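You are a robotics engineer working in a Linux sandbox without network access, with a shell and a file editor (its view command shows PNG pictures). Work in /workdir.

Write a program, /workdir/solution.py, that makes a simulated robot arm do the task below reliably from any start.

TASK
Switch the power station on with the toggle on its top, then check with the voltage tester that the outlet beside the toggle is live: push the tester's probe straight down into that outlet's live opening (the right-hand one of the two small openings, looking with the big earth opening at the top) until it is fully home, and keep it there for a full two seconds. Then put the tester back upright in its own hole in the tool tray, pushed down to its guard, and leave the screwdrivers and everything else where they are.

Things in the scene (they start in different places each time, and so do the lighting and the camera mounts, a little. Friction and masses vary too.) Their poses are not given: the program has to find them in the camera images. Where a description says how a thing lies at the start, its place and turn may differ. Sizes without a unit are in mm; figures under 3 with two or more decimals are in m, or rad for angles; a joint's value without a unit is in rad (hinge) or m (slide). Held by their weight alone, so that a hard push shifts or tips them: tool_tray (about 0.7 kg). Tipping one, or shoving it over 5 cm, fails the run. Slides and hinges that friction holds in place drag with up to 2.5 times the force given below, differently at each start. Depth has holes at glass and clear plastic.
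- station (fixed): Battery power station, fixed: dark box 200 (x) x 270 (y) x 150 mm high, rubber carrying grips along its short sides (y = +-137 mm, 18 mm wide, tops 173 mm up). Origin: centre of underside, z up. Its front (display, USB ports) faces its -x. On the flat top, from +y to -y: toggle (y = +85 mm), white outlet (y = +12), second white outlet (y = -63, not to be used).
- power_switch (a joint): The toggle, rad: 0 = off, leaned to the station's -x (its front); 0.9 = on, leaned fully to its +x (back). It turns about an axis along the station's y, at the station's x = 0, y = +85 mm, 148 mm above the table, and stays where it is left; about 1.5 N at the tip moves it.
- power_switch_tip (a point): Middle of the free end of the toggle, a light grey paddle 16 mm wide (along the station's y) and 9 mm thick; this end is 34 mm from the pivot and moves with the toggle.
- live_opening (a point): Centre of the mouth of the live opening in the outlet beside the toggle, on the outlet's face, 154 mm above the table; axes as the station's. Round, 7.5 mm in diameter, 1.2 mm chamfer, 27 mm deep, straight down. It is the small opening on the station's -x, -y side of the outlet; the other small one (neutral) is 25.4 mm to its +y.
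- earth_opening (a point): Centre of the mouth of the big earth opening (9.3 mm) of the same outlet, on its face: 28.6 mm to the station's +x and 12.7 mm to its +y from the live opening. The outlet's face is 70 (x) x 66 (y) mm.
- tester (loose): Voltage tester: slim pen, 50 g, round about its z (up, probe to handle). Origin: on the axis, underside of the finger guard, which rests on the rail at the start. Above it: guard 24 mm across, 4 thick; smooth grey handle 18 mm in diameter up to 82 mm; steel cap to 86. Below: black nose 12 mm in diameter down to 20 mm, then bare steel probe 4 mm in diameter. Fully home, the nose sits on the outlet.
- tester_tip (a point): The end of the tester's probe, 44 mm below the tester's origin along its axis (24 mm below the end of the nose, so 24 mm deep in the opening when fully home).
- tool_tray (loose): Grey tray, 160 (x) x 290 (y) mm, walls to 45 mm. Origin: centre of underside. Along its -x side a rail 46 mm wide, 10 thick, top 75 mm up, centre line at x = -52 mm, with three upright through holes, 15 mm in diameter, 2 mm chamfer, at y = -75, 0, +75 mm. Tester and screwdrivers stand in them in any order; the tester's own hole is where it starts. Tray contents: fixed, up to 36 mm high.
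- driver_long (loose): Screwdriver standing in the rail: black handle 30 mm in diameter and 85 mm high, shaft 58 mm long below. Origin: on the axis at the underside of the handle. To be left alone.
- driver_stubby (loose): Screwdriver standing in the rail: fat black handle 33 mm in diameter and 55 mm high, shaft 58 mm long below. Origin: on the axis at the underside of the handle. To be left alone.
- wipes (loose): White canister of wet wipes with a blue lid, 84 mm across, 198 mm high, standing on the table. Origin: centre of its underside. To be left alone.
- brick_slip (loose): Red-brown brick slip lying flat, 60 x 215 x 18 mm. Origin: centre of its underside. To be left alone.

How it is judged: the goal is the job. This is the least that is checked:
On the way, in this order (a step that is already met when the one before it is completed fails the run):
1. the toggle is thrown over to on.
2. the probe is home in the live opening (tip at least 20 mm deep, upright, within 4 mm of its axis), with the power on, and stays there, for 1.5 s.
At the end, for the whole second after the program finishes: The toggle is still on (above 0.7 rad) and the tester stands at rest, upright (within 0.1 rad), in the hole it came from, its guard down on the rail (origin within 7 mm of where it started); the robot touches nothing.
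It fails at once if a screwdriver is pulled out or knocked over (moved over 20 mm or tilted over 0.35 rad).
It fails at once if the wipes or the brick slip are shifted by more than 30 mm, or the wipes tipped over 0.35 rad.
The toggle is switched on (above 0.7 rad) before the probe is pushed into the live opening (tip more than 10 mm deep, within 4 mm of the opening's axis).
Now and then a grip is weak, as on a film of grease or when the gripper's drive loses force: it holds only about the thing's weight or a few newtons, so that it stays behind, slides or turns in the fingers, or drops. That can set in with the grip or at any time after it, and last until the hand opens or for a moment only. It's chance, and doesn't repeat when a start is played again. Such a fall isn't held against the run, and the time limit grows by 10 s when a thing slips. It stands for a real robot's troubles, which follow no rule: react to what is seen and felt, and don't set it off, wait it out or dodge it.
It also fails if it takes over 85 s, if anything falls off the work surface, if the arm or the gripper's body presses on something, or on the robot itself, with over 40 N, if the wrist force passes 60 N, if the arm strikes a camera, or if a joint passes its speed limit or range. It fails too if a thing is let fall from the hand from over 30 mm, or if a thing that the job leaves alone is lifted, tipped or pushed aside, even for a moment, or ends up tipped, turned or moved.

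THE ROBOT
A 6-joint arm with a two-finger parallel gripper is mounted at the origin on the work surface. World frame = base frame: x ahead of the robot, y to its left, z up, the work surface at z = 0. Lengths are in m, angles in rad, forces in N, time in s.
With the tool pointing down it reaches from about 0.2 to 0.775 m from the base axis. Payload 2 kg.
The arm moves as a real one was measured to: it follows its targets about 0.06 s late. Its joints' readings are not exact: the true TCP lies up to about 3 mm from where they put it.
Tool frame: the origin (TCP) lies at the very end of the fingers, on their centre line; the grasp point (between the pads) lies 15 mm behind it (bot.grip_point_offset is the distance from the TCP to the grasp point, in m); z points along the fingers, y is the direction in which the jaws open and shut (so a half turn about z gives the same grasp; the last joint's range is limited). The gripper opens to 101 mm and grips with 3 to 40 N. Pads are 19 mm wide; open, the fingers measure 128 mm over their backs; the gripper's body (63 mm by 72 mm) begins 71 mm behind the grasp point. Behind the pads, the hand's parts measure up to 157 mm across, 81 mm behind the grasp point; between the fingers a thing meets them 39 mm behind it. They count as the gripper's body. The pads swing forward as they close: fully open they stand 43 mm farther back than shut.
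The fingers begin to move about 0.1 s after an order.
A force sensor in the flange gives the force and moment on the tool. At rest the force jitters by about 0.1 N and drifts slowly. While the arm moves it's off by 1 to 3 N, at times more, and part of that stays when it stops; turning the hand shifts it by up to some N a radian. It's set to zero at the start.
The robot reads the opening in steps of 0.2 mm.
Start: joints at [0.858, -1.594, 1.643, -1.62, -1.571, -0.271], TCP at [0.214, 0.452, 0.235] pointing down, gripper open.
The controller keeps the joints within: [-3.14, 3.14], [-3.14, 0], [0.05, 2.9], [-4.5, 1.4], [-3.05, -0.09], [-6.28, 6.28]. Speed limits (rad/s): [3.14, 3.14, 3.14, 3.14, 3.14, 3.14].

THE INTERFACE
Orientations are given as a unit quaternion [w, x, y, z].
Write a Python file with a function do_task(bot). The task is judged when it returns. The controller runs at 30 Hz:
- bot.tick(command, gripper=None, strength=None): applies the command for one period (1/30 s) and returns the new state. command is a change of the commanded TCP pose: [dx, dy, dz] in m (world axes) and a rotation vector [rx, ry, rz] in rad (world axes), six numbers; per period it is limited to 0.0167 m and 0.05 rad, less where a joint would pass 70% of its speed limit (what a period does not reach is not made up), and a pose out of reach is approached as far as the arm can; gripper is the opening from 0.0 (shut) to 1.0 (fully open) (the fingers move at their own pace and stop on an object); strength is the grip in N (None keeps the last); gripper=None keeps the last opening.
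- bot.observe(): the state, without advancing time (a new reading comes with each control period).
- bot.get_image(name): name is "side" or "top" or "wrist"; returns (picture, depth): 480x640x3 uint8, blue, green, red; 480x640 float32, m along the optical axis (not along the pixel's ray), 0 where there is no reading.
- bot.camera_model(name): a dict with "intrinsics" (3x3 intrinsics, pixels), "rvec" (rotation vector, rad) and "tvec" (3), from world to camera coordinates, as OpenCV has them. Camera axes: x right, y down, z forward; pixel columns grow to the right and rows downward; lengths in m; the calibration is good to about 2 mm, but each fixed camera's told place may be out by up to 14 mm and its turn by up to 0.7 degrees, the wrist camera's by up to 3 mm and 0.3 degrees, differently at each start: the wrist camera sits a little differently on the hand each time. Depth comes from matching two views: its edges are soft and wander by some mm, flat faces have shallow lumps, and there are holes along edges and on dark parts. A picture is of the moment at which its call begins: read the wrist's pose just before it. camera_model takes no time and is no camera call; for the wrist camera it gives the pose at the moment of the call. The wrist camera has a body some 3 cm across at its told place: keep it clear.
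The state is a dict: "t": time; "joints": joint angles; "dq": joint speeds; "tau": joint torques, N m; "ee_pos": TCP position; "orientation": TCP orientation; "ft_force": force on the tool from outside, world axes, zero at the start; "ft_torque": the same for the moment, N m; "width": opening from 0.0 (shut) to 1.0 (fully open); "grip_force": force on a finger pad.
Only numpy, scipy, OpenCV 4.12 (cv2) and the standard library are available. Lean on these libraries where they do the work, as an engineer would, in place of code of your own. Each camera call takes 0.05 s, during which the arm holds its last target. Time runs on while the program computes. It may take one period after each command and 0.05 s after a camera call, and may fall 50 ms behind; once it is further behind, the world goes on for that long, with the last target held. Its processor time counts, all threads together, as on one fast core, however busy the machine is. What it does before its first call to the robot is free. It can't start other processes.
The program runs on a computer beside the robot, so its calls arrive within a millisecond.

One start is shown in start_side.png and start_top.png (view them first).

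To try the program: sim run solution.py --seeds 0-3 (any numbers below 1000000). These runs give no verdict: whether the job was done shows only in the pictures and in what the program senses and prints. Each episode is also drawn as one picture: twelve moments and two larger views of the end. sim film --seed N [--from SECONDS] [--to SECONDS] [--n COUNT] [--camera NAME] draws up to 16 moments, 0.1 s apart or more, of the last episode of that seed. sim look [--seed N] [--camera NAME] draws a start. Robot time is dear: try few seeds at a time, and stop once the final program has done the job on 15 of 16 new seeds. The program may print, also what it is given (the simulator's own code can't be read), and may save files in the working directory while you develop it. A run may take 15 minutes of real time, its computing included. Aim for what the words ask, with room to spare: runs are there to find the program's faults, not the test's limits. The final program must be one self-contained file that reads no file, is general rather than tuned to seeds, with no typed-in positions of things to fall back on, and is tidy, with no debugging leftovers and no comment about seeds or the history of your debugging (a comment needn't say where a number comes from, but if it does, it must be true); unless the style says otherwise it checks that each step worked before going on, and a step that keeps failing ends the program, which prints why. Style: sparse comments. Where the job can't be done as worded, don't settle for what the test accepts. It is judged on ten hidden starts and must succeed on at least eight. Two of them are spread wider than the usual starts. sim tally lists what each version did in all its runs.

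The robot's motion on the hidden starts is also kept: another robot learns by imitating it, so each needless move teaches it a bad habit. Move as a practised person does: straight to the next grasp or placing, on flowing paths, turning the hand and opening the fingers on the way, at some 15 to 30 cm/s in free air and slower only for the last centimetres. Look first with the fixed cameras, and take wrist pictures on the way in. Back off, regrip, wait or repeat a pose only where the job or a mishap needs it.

View /workdir/start_side.png

View /workdir/start_top.png

```bash
cd /workdir; ls -la; sim --help; sim run --help; sim look --help; sim film --help; nproc; python3 -c "import cv2,scipy,numpy;print(cv2.__version__,scipy.__version__,numpy.__version__)"; python3 -c "import matplotlib"
```

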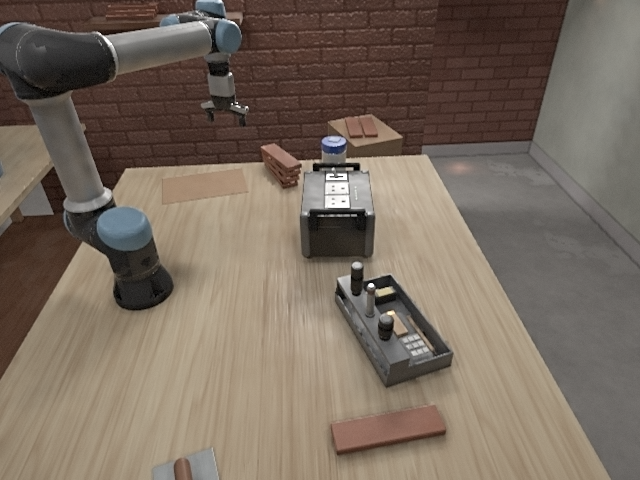

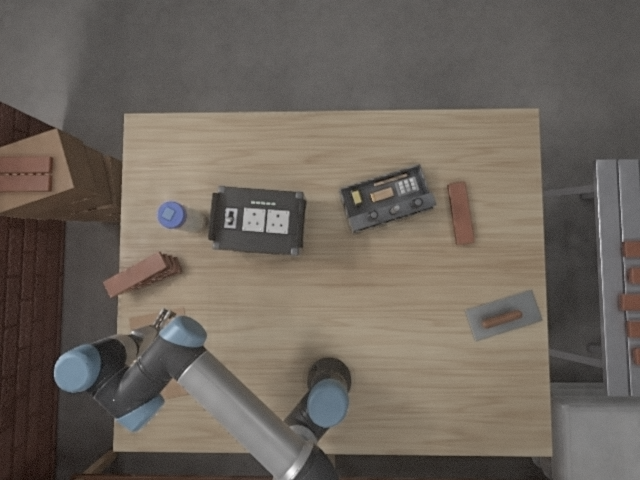

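```text
total 796
drwxr-xr-x  3 agent agent   4096 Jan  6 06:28 .
drwxr-xr-x 23 root  root    4096 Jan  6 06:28 ..
drwxr-xr-x  2 agent agent   4096 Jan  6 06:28 pics
-rw-r--r--  1 agent agent 403532 Jan  1  1970 start_side.png
-rw-r--r--  1 agent agent 396716 Jan  1  1970 start_top.png
usage: sim [-h] {run,look,film,tally} ...

positional arguments:
  {run,look,film,tally}

options:
  -h, --help            show this help message and exit
usage: sim run [-h] [--seeds SEEDS] [--film] program

positional arguments:
  program

options:
  -h, --help     show this help message and exit
  --seeds SEEDS
  --film
usage: sim look [-h] [--seed SEED] [--camera CAMERA]

options:
  -h, --help       show this help message and exit
  --seed SEED
  --camera CAMERA
usage: sim film [-h] [--seed SEED] [--from START] [--to STOP] [--n N]
                [--camera CAMERA]

options:
  -h, --help       show this help message and exit
  --seed SEED
  --from START
  --to STOP
  --n N
  --camera CAMERA
4
4.12.0 1.16.1 2.3.5
Traceback (most recent call last):
  File "<string>", line 1, in <module>
    import matplotlib
ModuleNotFoundError: No module named 'matplotlib'
```

```bash
cd /workdir; mkdir -p d; cat > cap.py <<'E'
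import numpy as np, pickle, time, os
def do_task(bot):
    s=bot.observe(); out={'s':s}
    for n in ('top','side','wrist'):
        out[n]=(bot.get_image(n),bot.camera_model(n))
    k=len([f for f in os.listdir('d') if f.startswith('s')])
    pickle.dump(out,open('d/s%d_%d.pkl'%(k,os.getpid()),'wb'))
    if k==0: print(s,[ (n,out[n][1]) for n in ('top','side','wrist')],bot.grip_point_offset, [a for a in dir(bot) if a[0]!='_'])
E
sim run cap.py --seeds 0-7; ls d pics
```

```text
seed 0: ran (1.45 s)
  peaks (forces smoothed over 0.04 s; joint_speed as a share of its limit): {'wrist_N': 0.02, 'joint_speed': 0.0}
  printed:
    {'t': 0.0, 'joints': array([ 0.857676, -1.593912,  1.64346 , -1.620288, -1.5708  , -0.27138 ]), 'dq': array([ 0.00023102, -0.00032281, -0.00054354,  0.00015648, -0.00037539,
            0.00022162]), 'tau': array([ 1.56336137e-02, -2.12322958e+01, -2.25131646e+01, -2.41848370e+00,
           -2.16102621e-03,  7.74608110e-03]), 'ee_pos': array([0.21376499, 0.45196547, 0.23496896]), 'orientation': array([ 9.89655363e-06,  8.44841222e-01,  5.35017110e-01, -2.64311992e-05]), 'ft_force': array([0., 0., 0.]), 'ft_torque': array([-6.17132682e-05, -8.68325400e-04,  5.25259065e-04]), 'grip_force': 0.0, 'width': 0.9995039682539683} [('top', {'intrinsics': array([[357.1558459 ,   0.        , 323.75869707],
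           [  0.        , 357.1558459 , 238.17017661],
           [  0.        ,   0.        ,   1.        ]]), 'rvec': array([ 2.17647455, -2.20494241,  0.07024259]), 'tvec': array([-0.00638588,  0.50173524,  1.23820999])}), ('side', {'intrinsics': array([[472.61781817,   0.        , 321.30423083],
           [  0.        , 472.61781817, 245.05697864],
           [  0.        ,   0.        ,   1.        ]]), 'rvec': array([ 2.18382301, -0.068817  ,  0.03811647]), 'tvec': array([-0.48856629,  0.11248296,  1.26243215])}), ('wrist', {'intrinsics': array([[423.62250606,   0.        , 323.44549887],
           [  0.        , 423.62250606, 239.05992929],
           [  0.        ,   0.        ,   1.        ]]), 'rvec': array([-2.71047627,  0.61016205,  0.11357447]), 'tvec': array([-0.01110965,  0.39365757,  0.59057801])})] 0.015 ['IKError', 'camera_model', 'get_image', 'grip_point_offset', 'observe', 'tick']
seed 1: ran (1.45 s)
  peaks (forces smoothed over 0.04 s; joint_speed as a share of its limit): {'wrist_N': 0.02, 'joint_speed': 0.0}
seed 2: ran (1.45 s)
  peaks (forces smoothed over 0.04 s; joint_speed as a share of its limit): {'wrist_N': 0.02, 'joint_speed': 0.0}
seed 3: ran (1.45 s)
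  peaks (forces smoothed over 0.04 s; joint_speed as a share of its limit): {'wrist_N': 0.02, 'joint_speed': 0.0}
seed 4: ran (1.45 s)
  peaks (forces smoothed over 0.04 s; joint_speed as a share of its limit): {'wrist_N': 0.02, 'joint_speed': 0.0}
seed 5: ran (1.45 s)
  peaks (forces smoothed over 0.04 s; joint_speed as a share of its limit): {'wrist_N': 0.02, 'joint_speed': 0.0}
seed 6: ran (1.45 s)
  peaks (forces smoothed over 0.04 s; joint_speed as a share of its limit): {'wrist_N': 0.02, 'joint_speed': 0.0}
seed 7: ran (1.45 s)
  peaks (forces smoothed over 0.04 s; joint_speed as a share of its limit): {'wrist_N': 0.02, 'joint_speed': 0.0}
8 run
d:
s0_869.pkl
s1_873.pkl
s2_870.pkl
s3_872.pkl
s4_1384.pkl
s5_1378.pkl
s6_1381.pkl
s7_1387.pkl

pics:
```

```bash
cd /workdir; cat > v.py <<'E'
import pickle,glob,cv2,numpy as np
from scipy.spatial.transform import Rotation as R
fs=sorted(glob.glob('d/s*.pkl'))
D=[pickle.load(open(f,'rb')) for f in fs]
def cloud(im,cm):
    d=im[1];K=cm['intrinsics'];v,u=np.mgrid[:480,:640]
    p=np.stack([(u-K[0,2])/K[0,0]*d,(v-K[1,2])/K[1,1]*d,d],-1)
    Rm=cv2.Rodrigues(np.array(cm['rvec']))[0]
    return (p-cm['tvec'])@Rm
if __name__=='__main__':
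  for n in ('top','side','wrist'):
    ims=[d[n][0][0] for d in D]
    cv2.imwrite(f'm_{n}.png',np.vstack([np.hstack(ims[i:i+3]) for i in (0,3)]+[np.hstack(ims[6:8]+[ims[0]*0])]))
  for d in D:
    for n in ('top','side','wrist'):
        cm=d[n][1];Rm=cv2.Rodrigues(np.array(cm['rvec']))[0]
        c=-Rm.T@cm['tvec']
        if n=='wrist':
            q=d['s']['orientation'];Rt=R.from_quat(q,scalar_first=True).as_matrix()
            print(n,Rt.T@(c-d['s']['ee_pos']),(Rt.T@Rm.T).round(3).tolist())
        else: print(n,c)
  d=D[0];o=[]
  for n in ('top','side','wrist'):
    P=cloud(*d[n]);h=cv2.applyColorMap(np.clip((P[...,2]+.02)/.22*255,0,255).astype('u1'),cv2.COLORMAP_TURBO);h[d[n][0][1]==0]=0
    o.append(np.vstack([d[n][0][0],h]))
  cv2.imwrite('h.png',np.hstack(o))
E
python3 v.py
```

View /workdir/m_top.png

View /workdir/h.png

View /workdir/m_side.png

```text
top [ 0.4237159  -0.00998493  1.26700756]
side [ 0.42436873 -0.99629691  0.81999269]
wrist [ 0.08059129  0.01149822 -0.17329876] [[-0.001, -0.932, -0.362], [1.0, -0.001, 0.0], [-0.0, -0.362, 0.932]]
top [4.26857037e-01 4.36734993e-04 1.29518506e+00]
side [ 0.40373655 -0.96477361  0.82446173]
wrist [ 0.08057189  0.01152368 -0.17327385] [[-0.001, -0.932, -0.362], [1.0, -0.001, 0.0], [-0.0, -0.362, 0.932]]
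top [0.39631566 0.00360749 1.281715  ]
side [ 0.42415862 -0.98279961  0.83537244]
wrist [ 0.08057181  0.01150693 -0.1732764 ] [[-0.001, -0.932, -0.362], [1.0, -0.001, 0.0], [-0.0, -0.362, 0.932]]
top [0.4147582  0.01673695 1.2959624 ]
side [ 0.42264527 -0.97393998  0.85854403]
wrist [ 0.08058225  0.01152321 -0.1732888 ] [[-0.001, -0.932, -0.362], [1.0, -0.001, 0.0], [-0.0, -0.362, 0.932]]
top [ 0.43405195 -0.01116119  1.27976214]
side [ 0.42123793 -0.98822724  0.83955494]
wrist [ 0.08058525  0.01147282 -0.17325891] [[-0.001, -0.932, -0.362], [1.0, -0.001, 0.0], [-0.0, -0.362, 0.932]]
top [ 0.3990123  -0.01065691  1.28160734]
side [ 0.43942217 -1.01269715  0.85013851]
wrist [ 0.08057937  0.01151055 -0.17330075] [[-0.001, -0.932, -0.362], [1.0, -0.001, 0.0], [-0.0, -0.362, 0.932]]
top [0.41042283 0.01283961 1.27163072]
side [ 0.40278247 -0.98689482  0.84525658]
wrist [ 0.08057686  0.0115233  -0.17325139] [[-0.001, -0.932, -0.362], [1.0, -0.001, 0.0], [-0.0, -0.362, 0.932]]
top [ 0.39110069 -0.01004757  1.26780257]
side [ 0.40396963 -0.99609997  0.84530947]
wrist [ 0.08056064  0.01148561 -0.17326783] [[-0.001, -0.932, -0.362], [1.0, -0.001, 0.0], [-0.0, -0.362, 0.932]]
```

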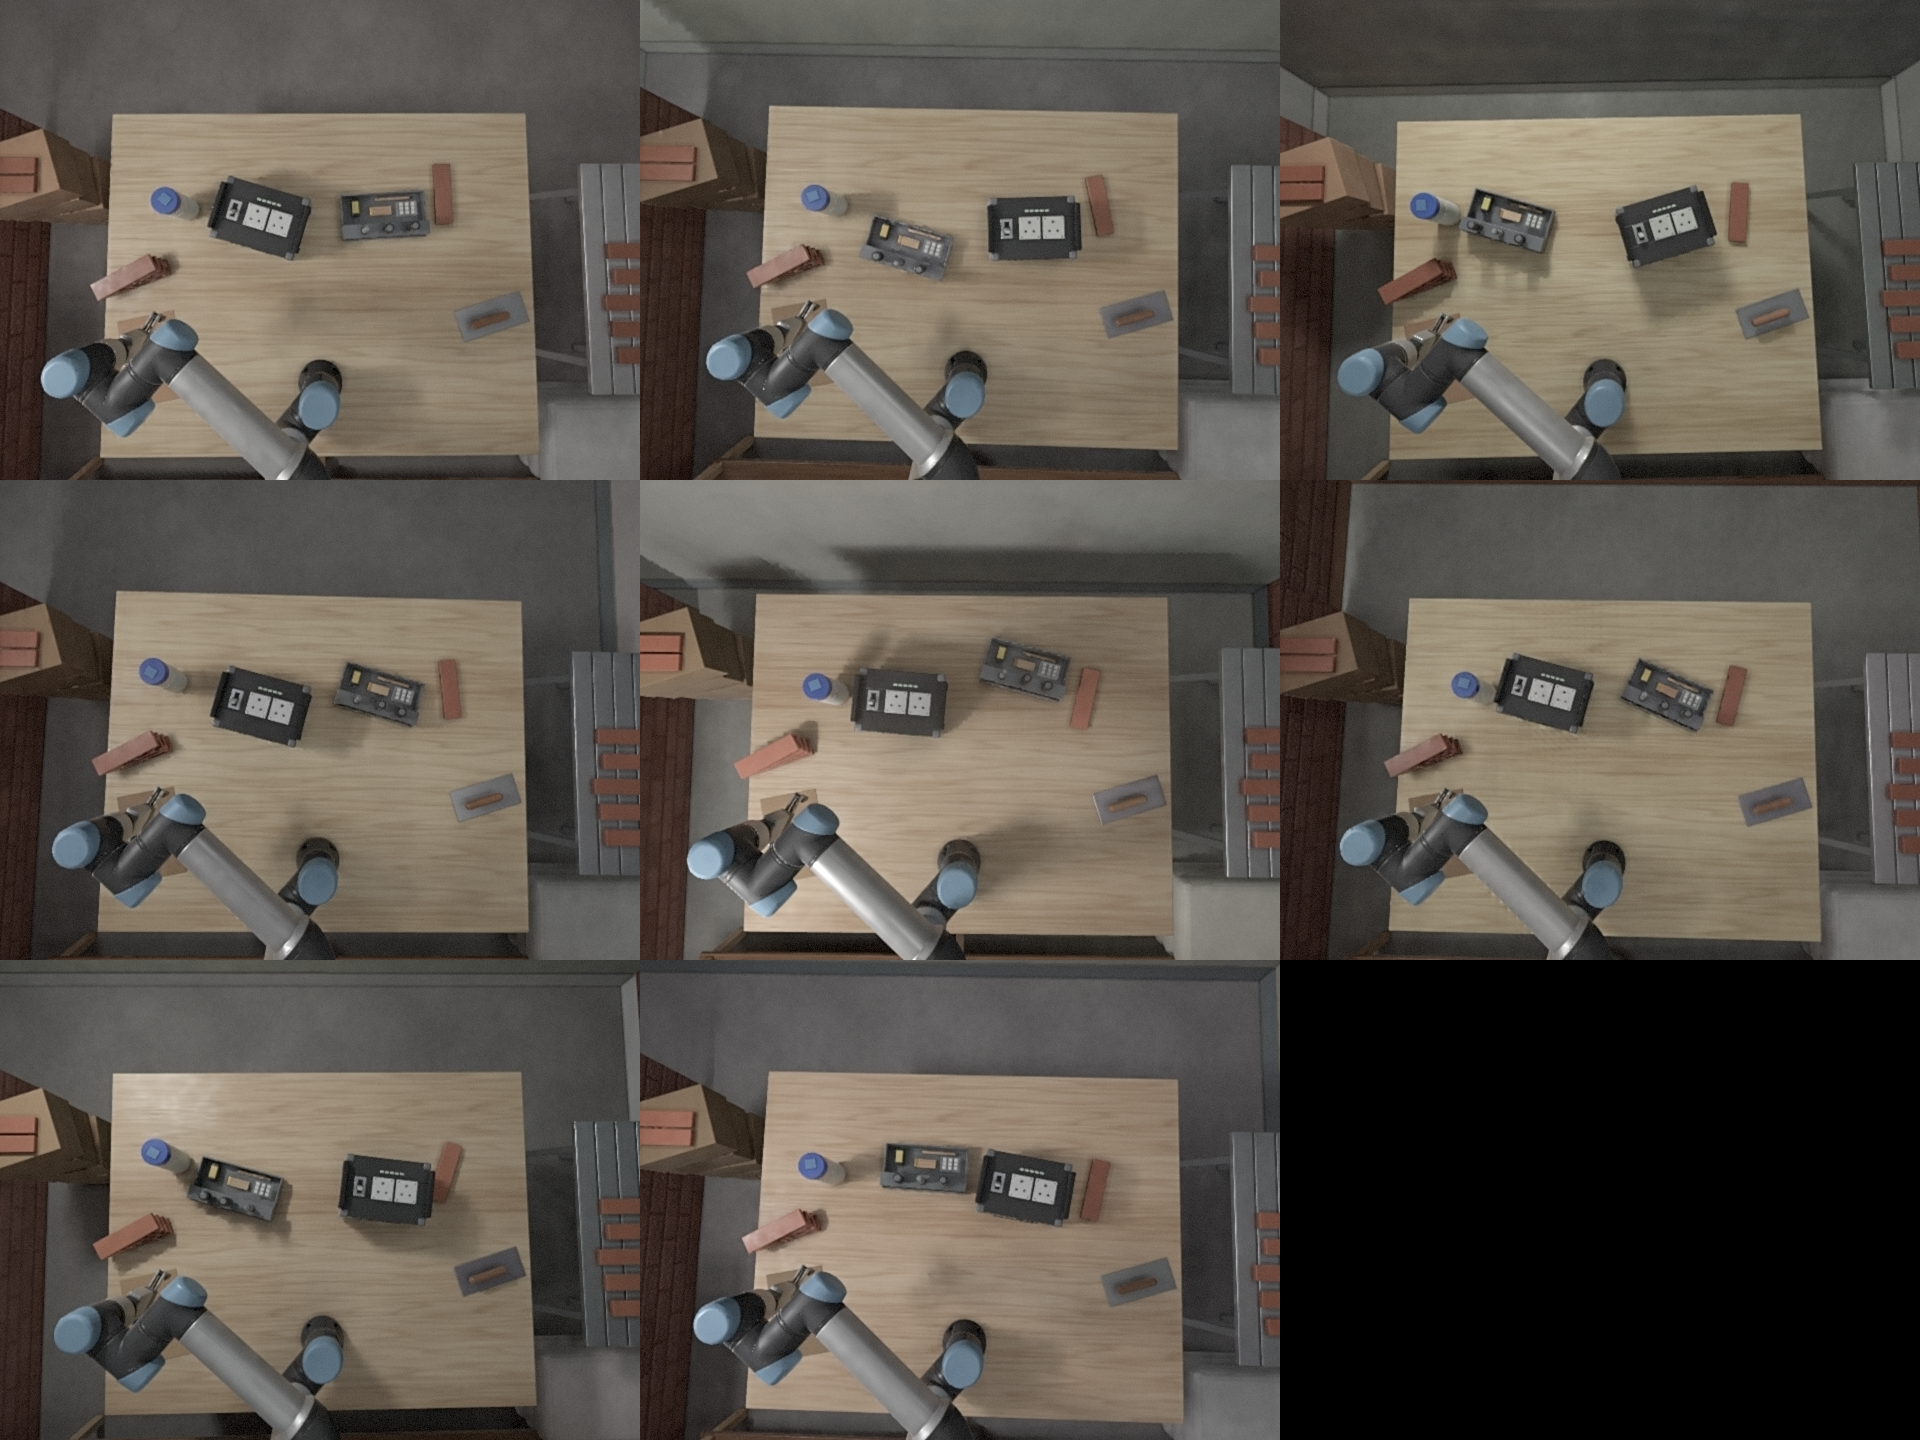

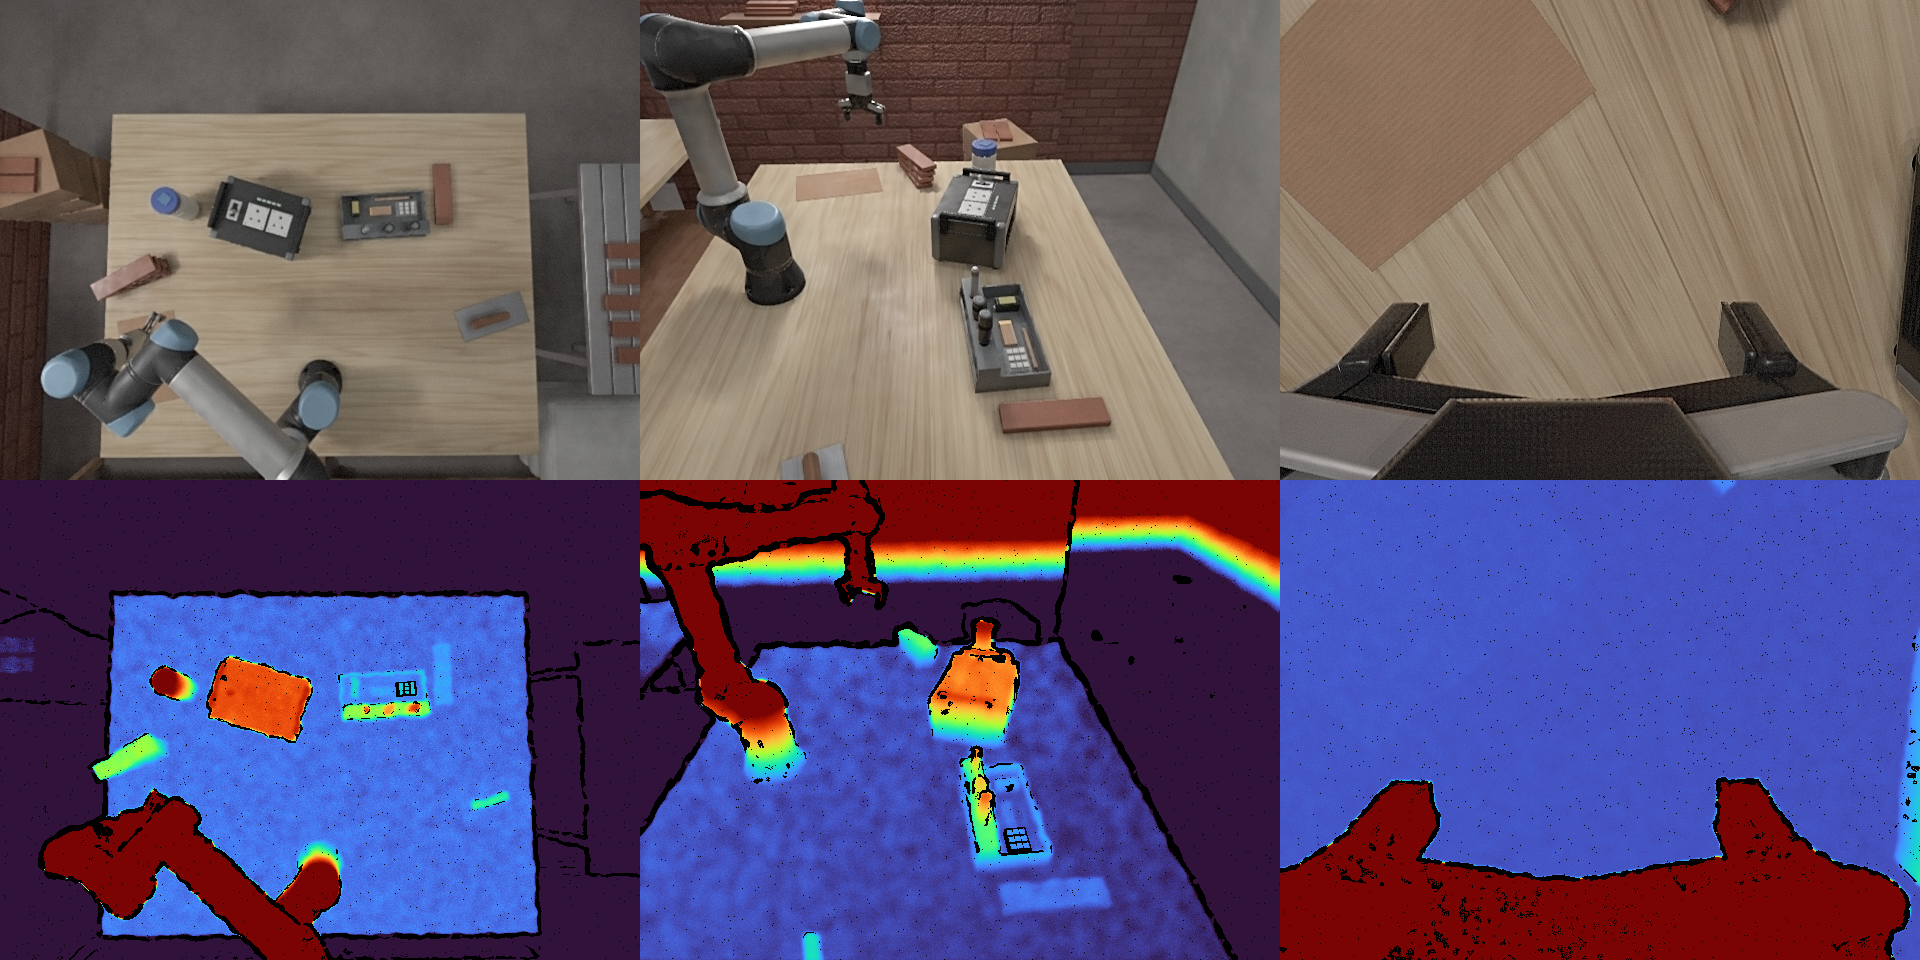

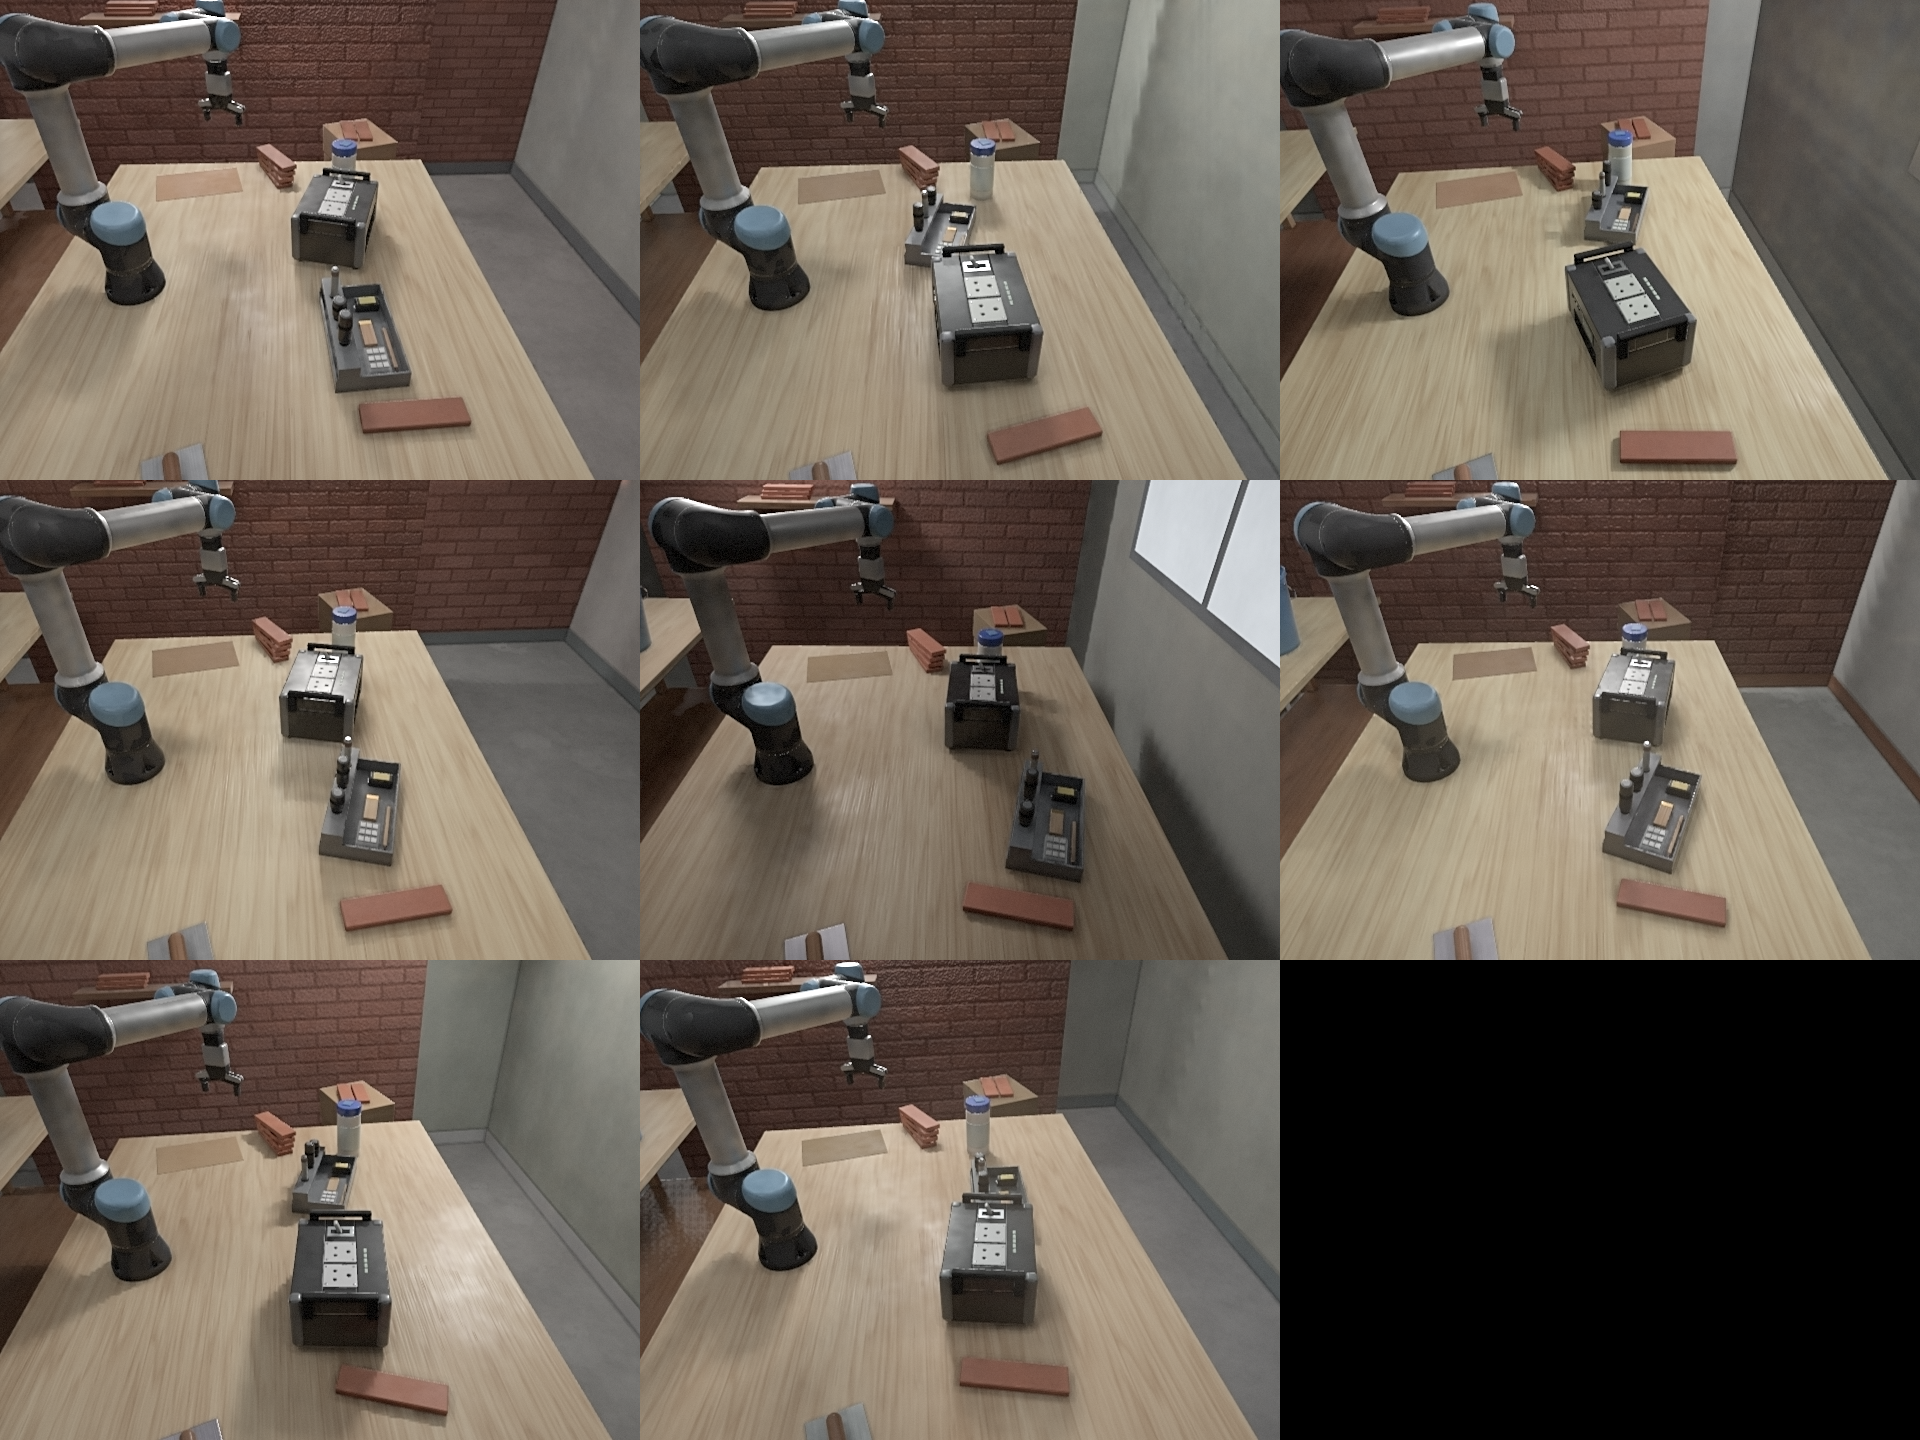

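```bash
cd /workdir; cat > coarse.py <<'E'
import cv2, numpy as np, time
from scipy.spatial.transform import Rotation
class View:
    def __init__(s, img, depth, m):
        s.bgr, s.depth, s.K = img, depth, np.asarray(m['intrinsics'])
        s.R = cv2.Rodrigues(np.asarray(m['rvec'], float))[0].T
        s.eye = -s.R @ np.asarray(m['tvec'], float)
    def rays(s, uv):
        uv=np.asarray(uv,float)
        xy=(uv-s.K[:2,2])/s.K[0,0]
        return np.concatenate([xy,np.ones_like(xy[...,:1])],-1)@s.R.T
    def cloud(s, step=1):
        v,u=np.nonzero(s.depth[::step,::step]>0); u,v=u*step,v*step
        return s.eye+s.rays(np.c_[u,v])*s.depth[v,u,None], s.bgr[v,u]
    def project(s,p):
        c=(np.asarray(p)-s.eye)@s.R
        return c[...,:2]/c[...,2:]*s.K[0,0]+s.K[:2,2]
    def level(s):
        p=s.cloud(6)[0]
        p=p[np.hypot(p[:,0],p[:,1])<0.9]
        plane=np.zeros(3); A=np.c_[p[:,:2]-s.eye[:2],np.ones(len(p))]
        for tol in (.035,.012,.007):
            k=np.abs(p[:,2]-A@plane)<tol
            plane=np.linalg.lstsq(A[k],p[k,2],rcond=None)[0]
        s.R=Rotation.from_rotvec([-plane[1],plane[0],0]).as_matrix()@s.R
        s.eye=s.eye-[0,0,plane[2]]
if __name__=='__main__':
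    from v import D
    o=[]
    for d in D:
        V=View(*d['top'][0],d['top'][1]);V.level()
        p,c=V.cloud()
        k=np.abs(p[:,2])<.01;print(np.median(p[k,2]),p[k,2].std())
        C=.004
        ij=np.floor((p[:,:2]-[.2,-.7])/C).astype(int);k=(ij>=0).all(1)&(ij<[150,350]).all(1)
        H=np.full((150,350),-1.);np.maximum.at(H,tuple(ij[k].T),p[k,2])
        h=cv2.applyColorMap(np.clip((H+.0)/.2*255,0,255).astype('u1'),cv2.COLORMAP_TURBO);h[H<-.5]=0
        o.append(cv2.resize(h[::-1,::-1],None,fx=2.5,fy=2.5,interpolation=0))
    cv2.imwrite('h.png',np.vstack([np.hstack(o[i:i+2]) for i in range(0,8,2)]))
E
python3 coarse.py
```

View /workdir/h.png

```text
-0.0001151624614130764 0.003314047719767769
3.2628067264783844e-05 0.0034520381384662
-1.7067132570325327e-05 0.003421861387928768
-0.00016728718582048607 0.0034096648571424353
-9.45407971058021e-05 0.003450272941485473
-0.00011367907048143167 0.0034260010975204224
-0.00023654885328916464 0.003411386734284177
-6.361930995257836e-05 0.003356289467014833
```

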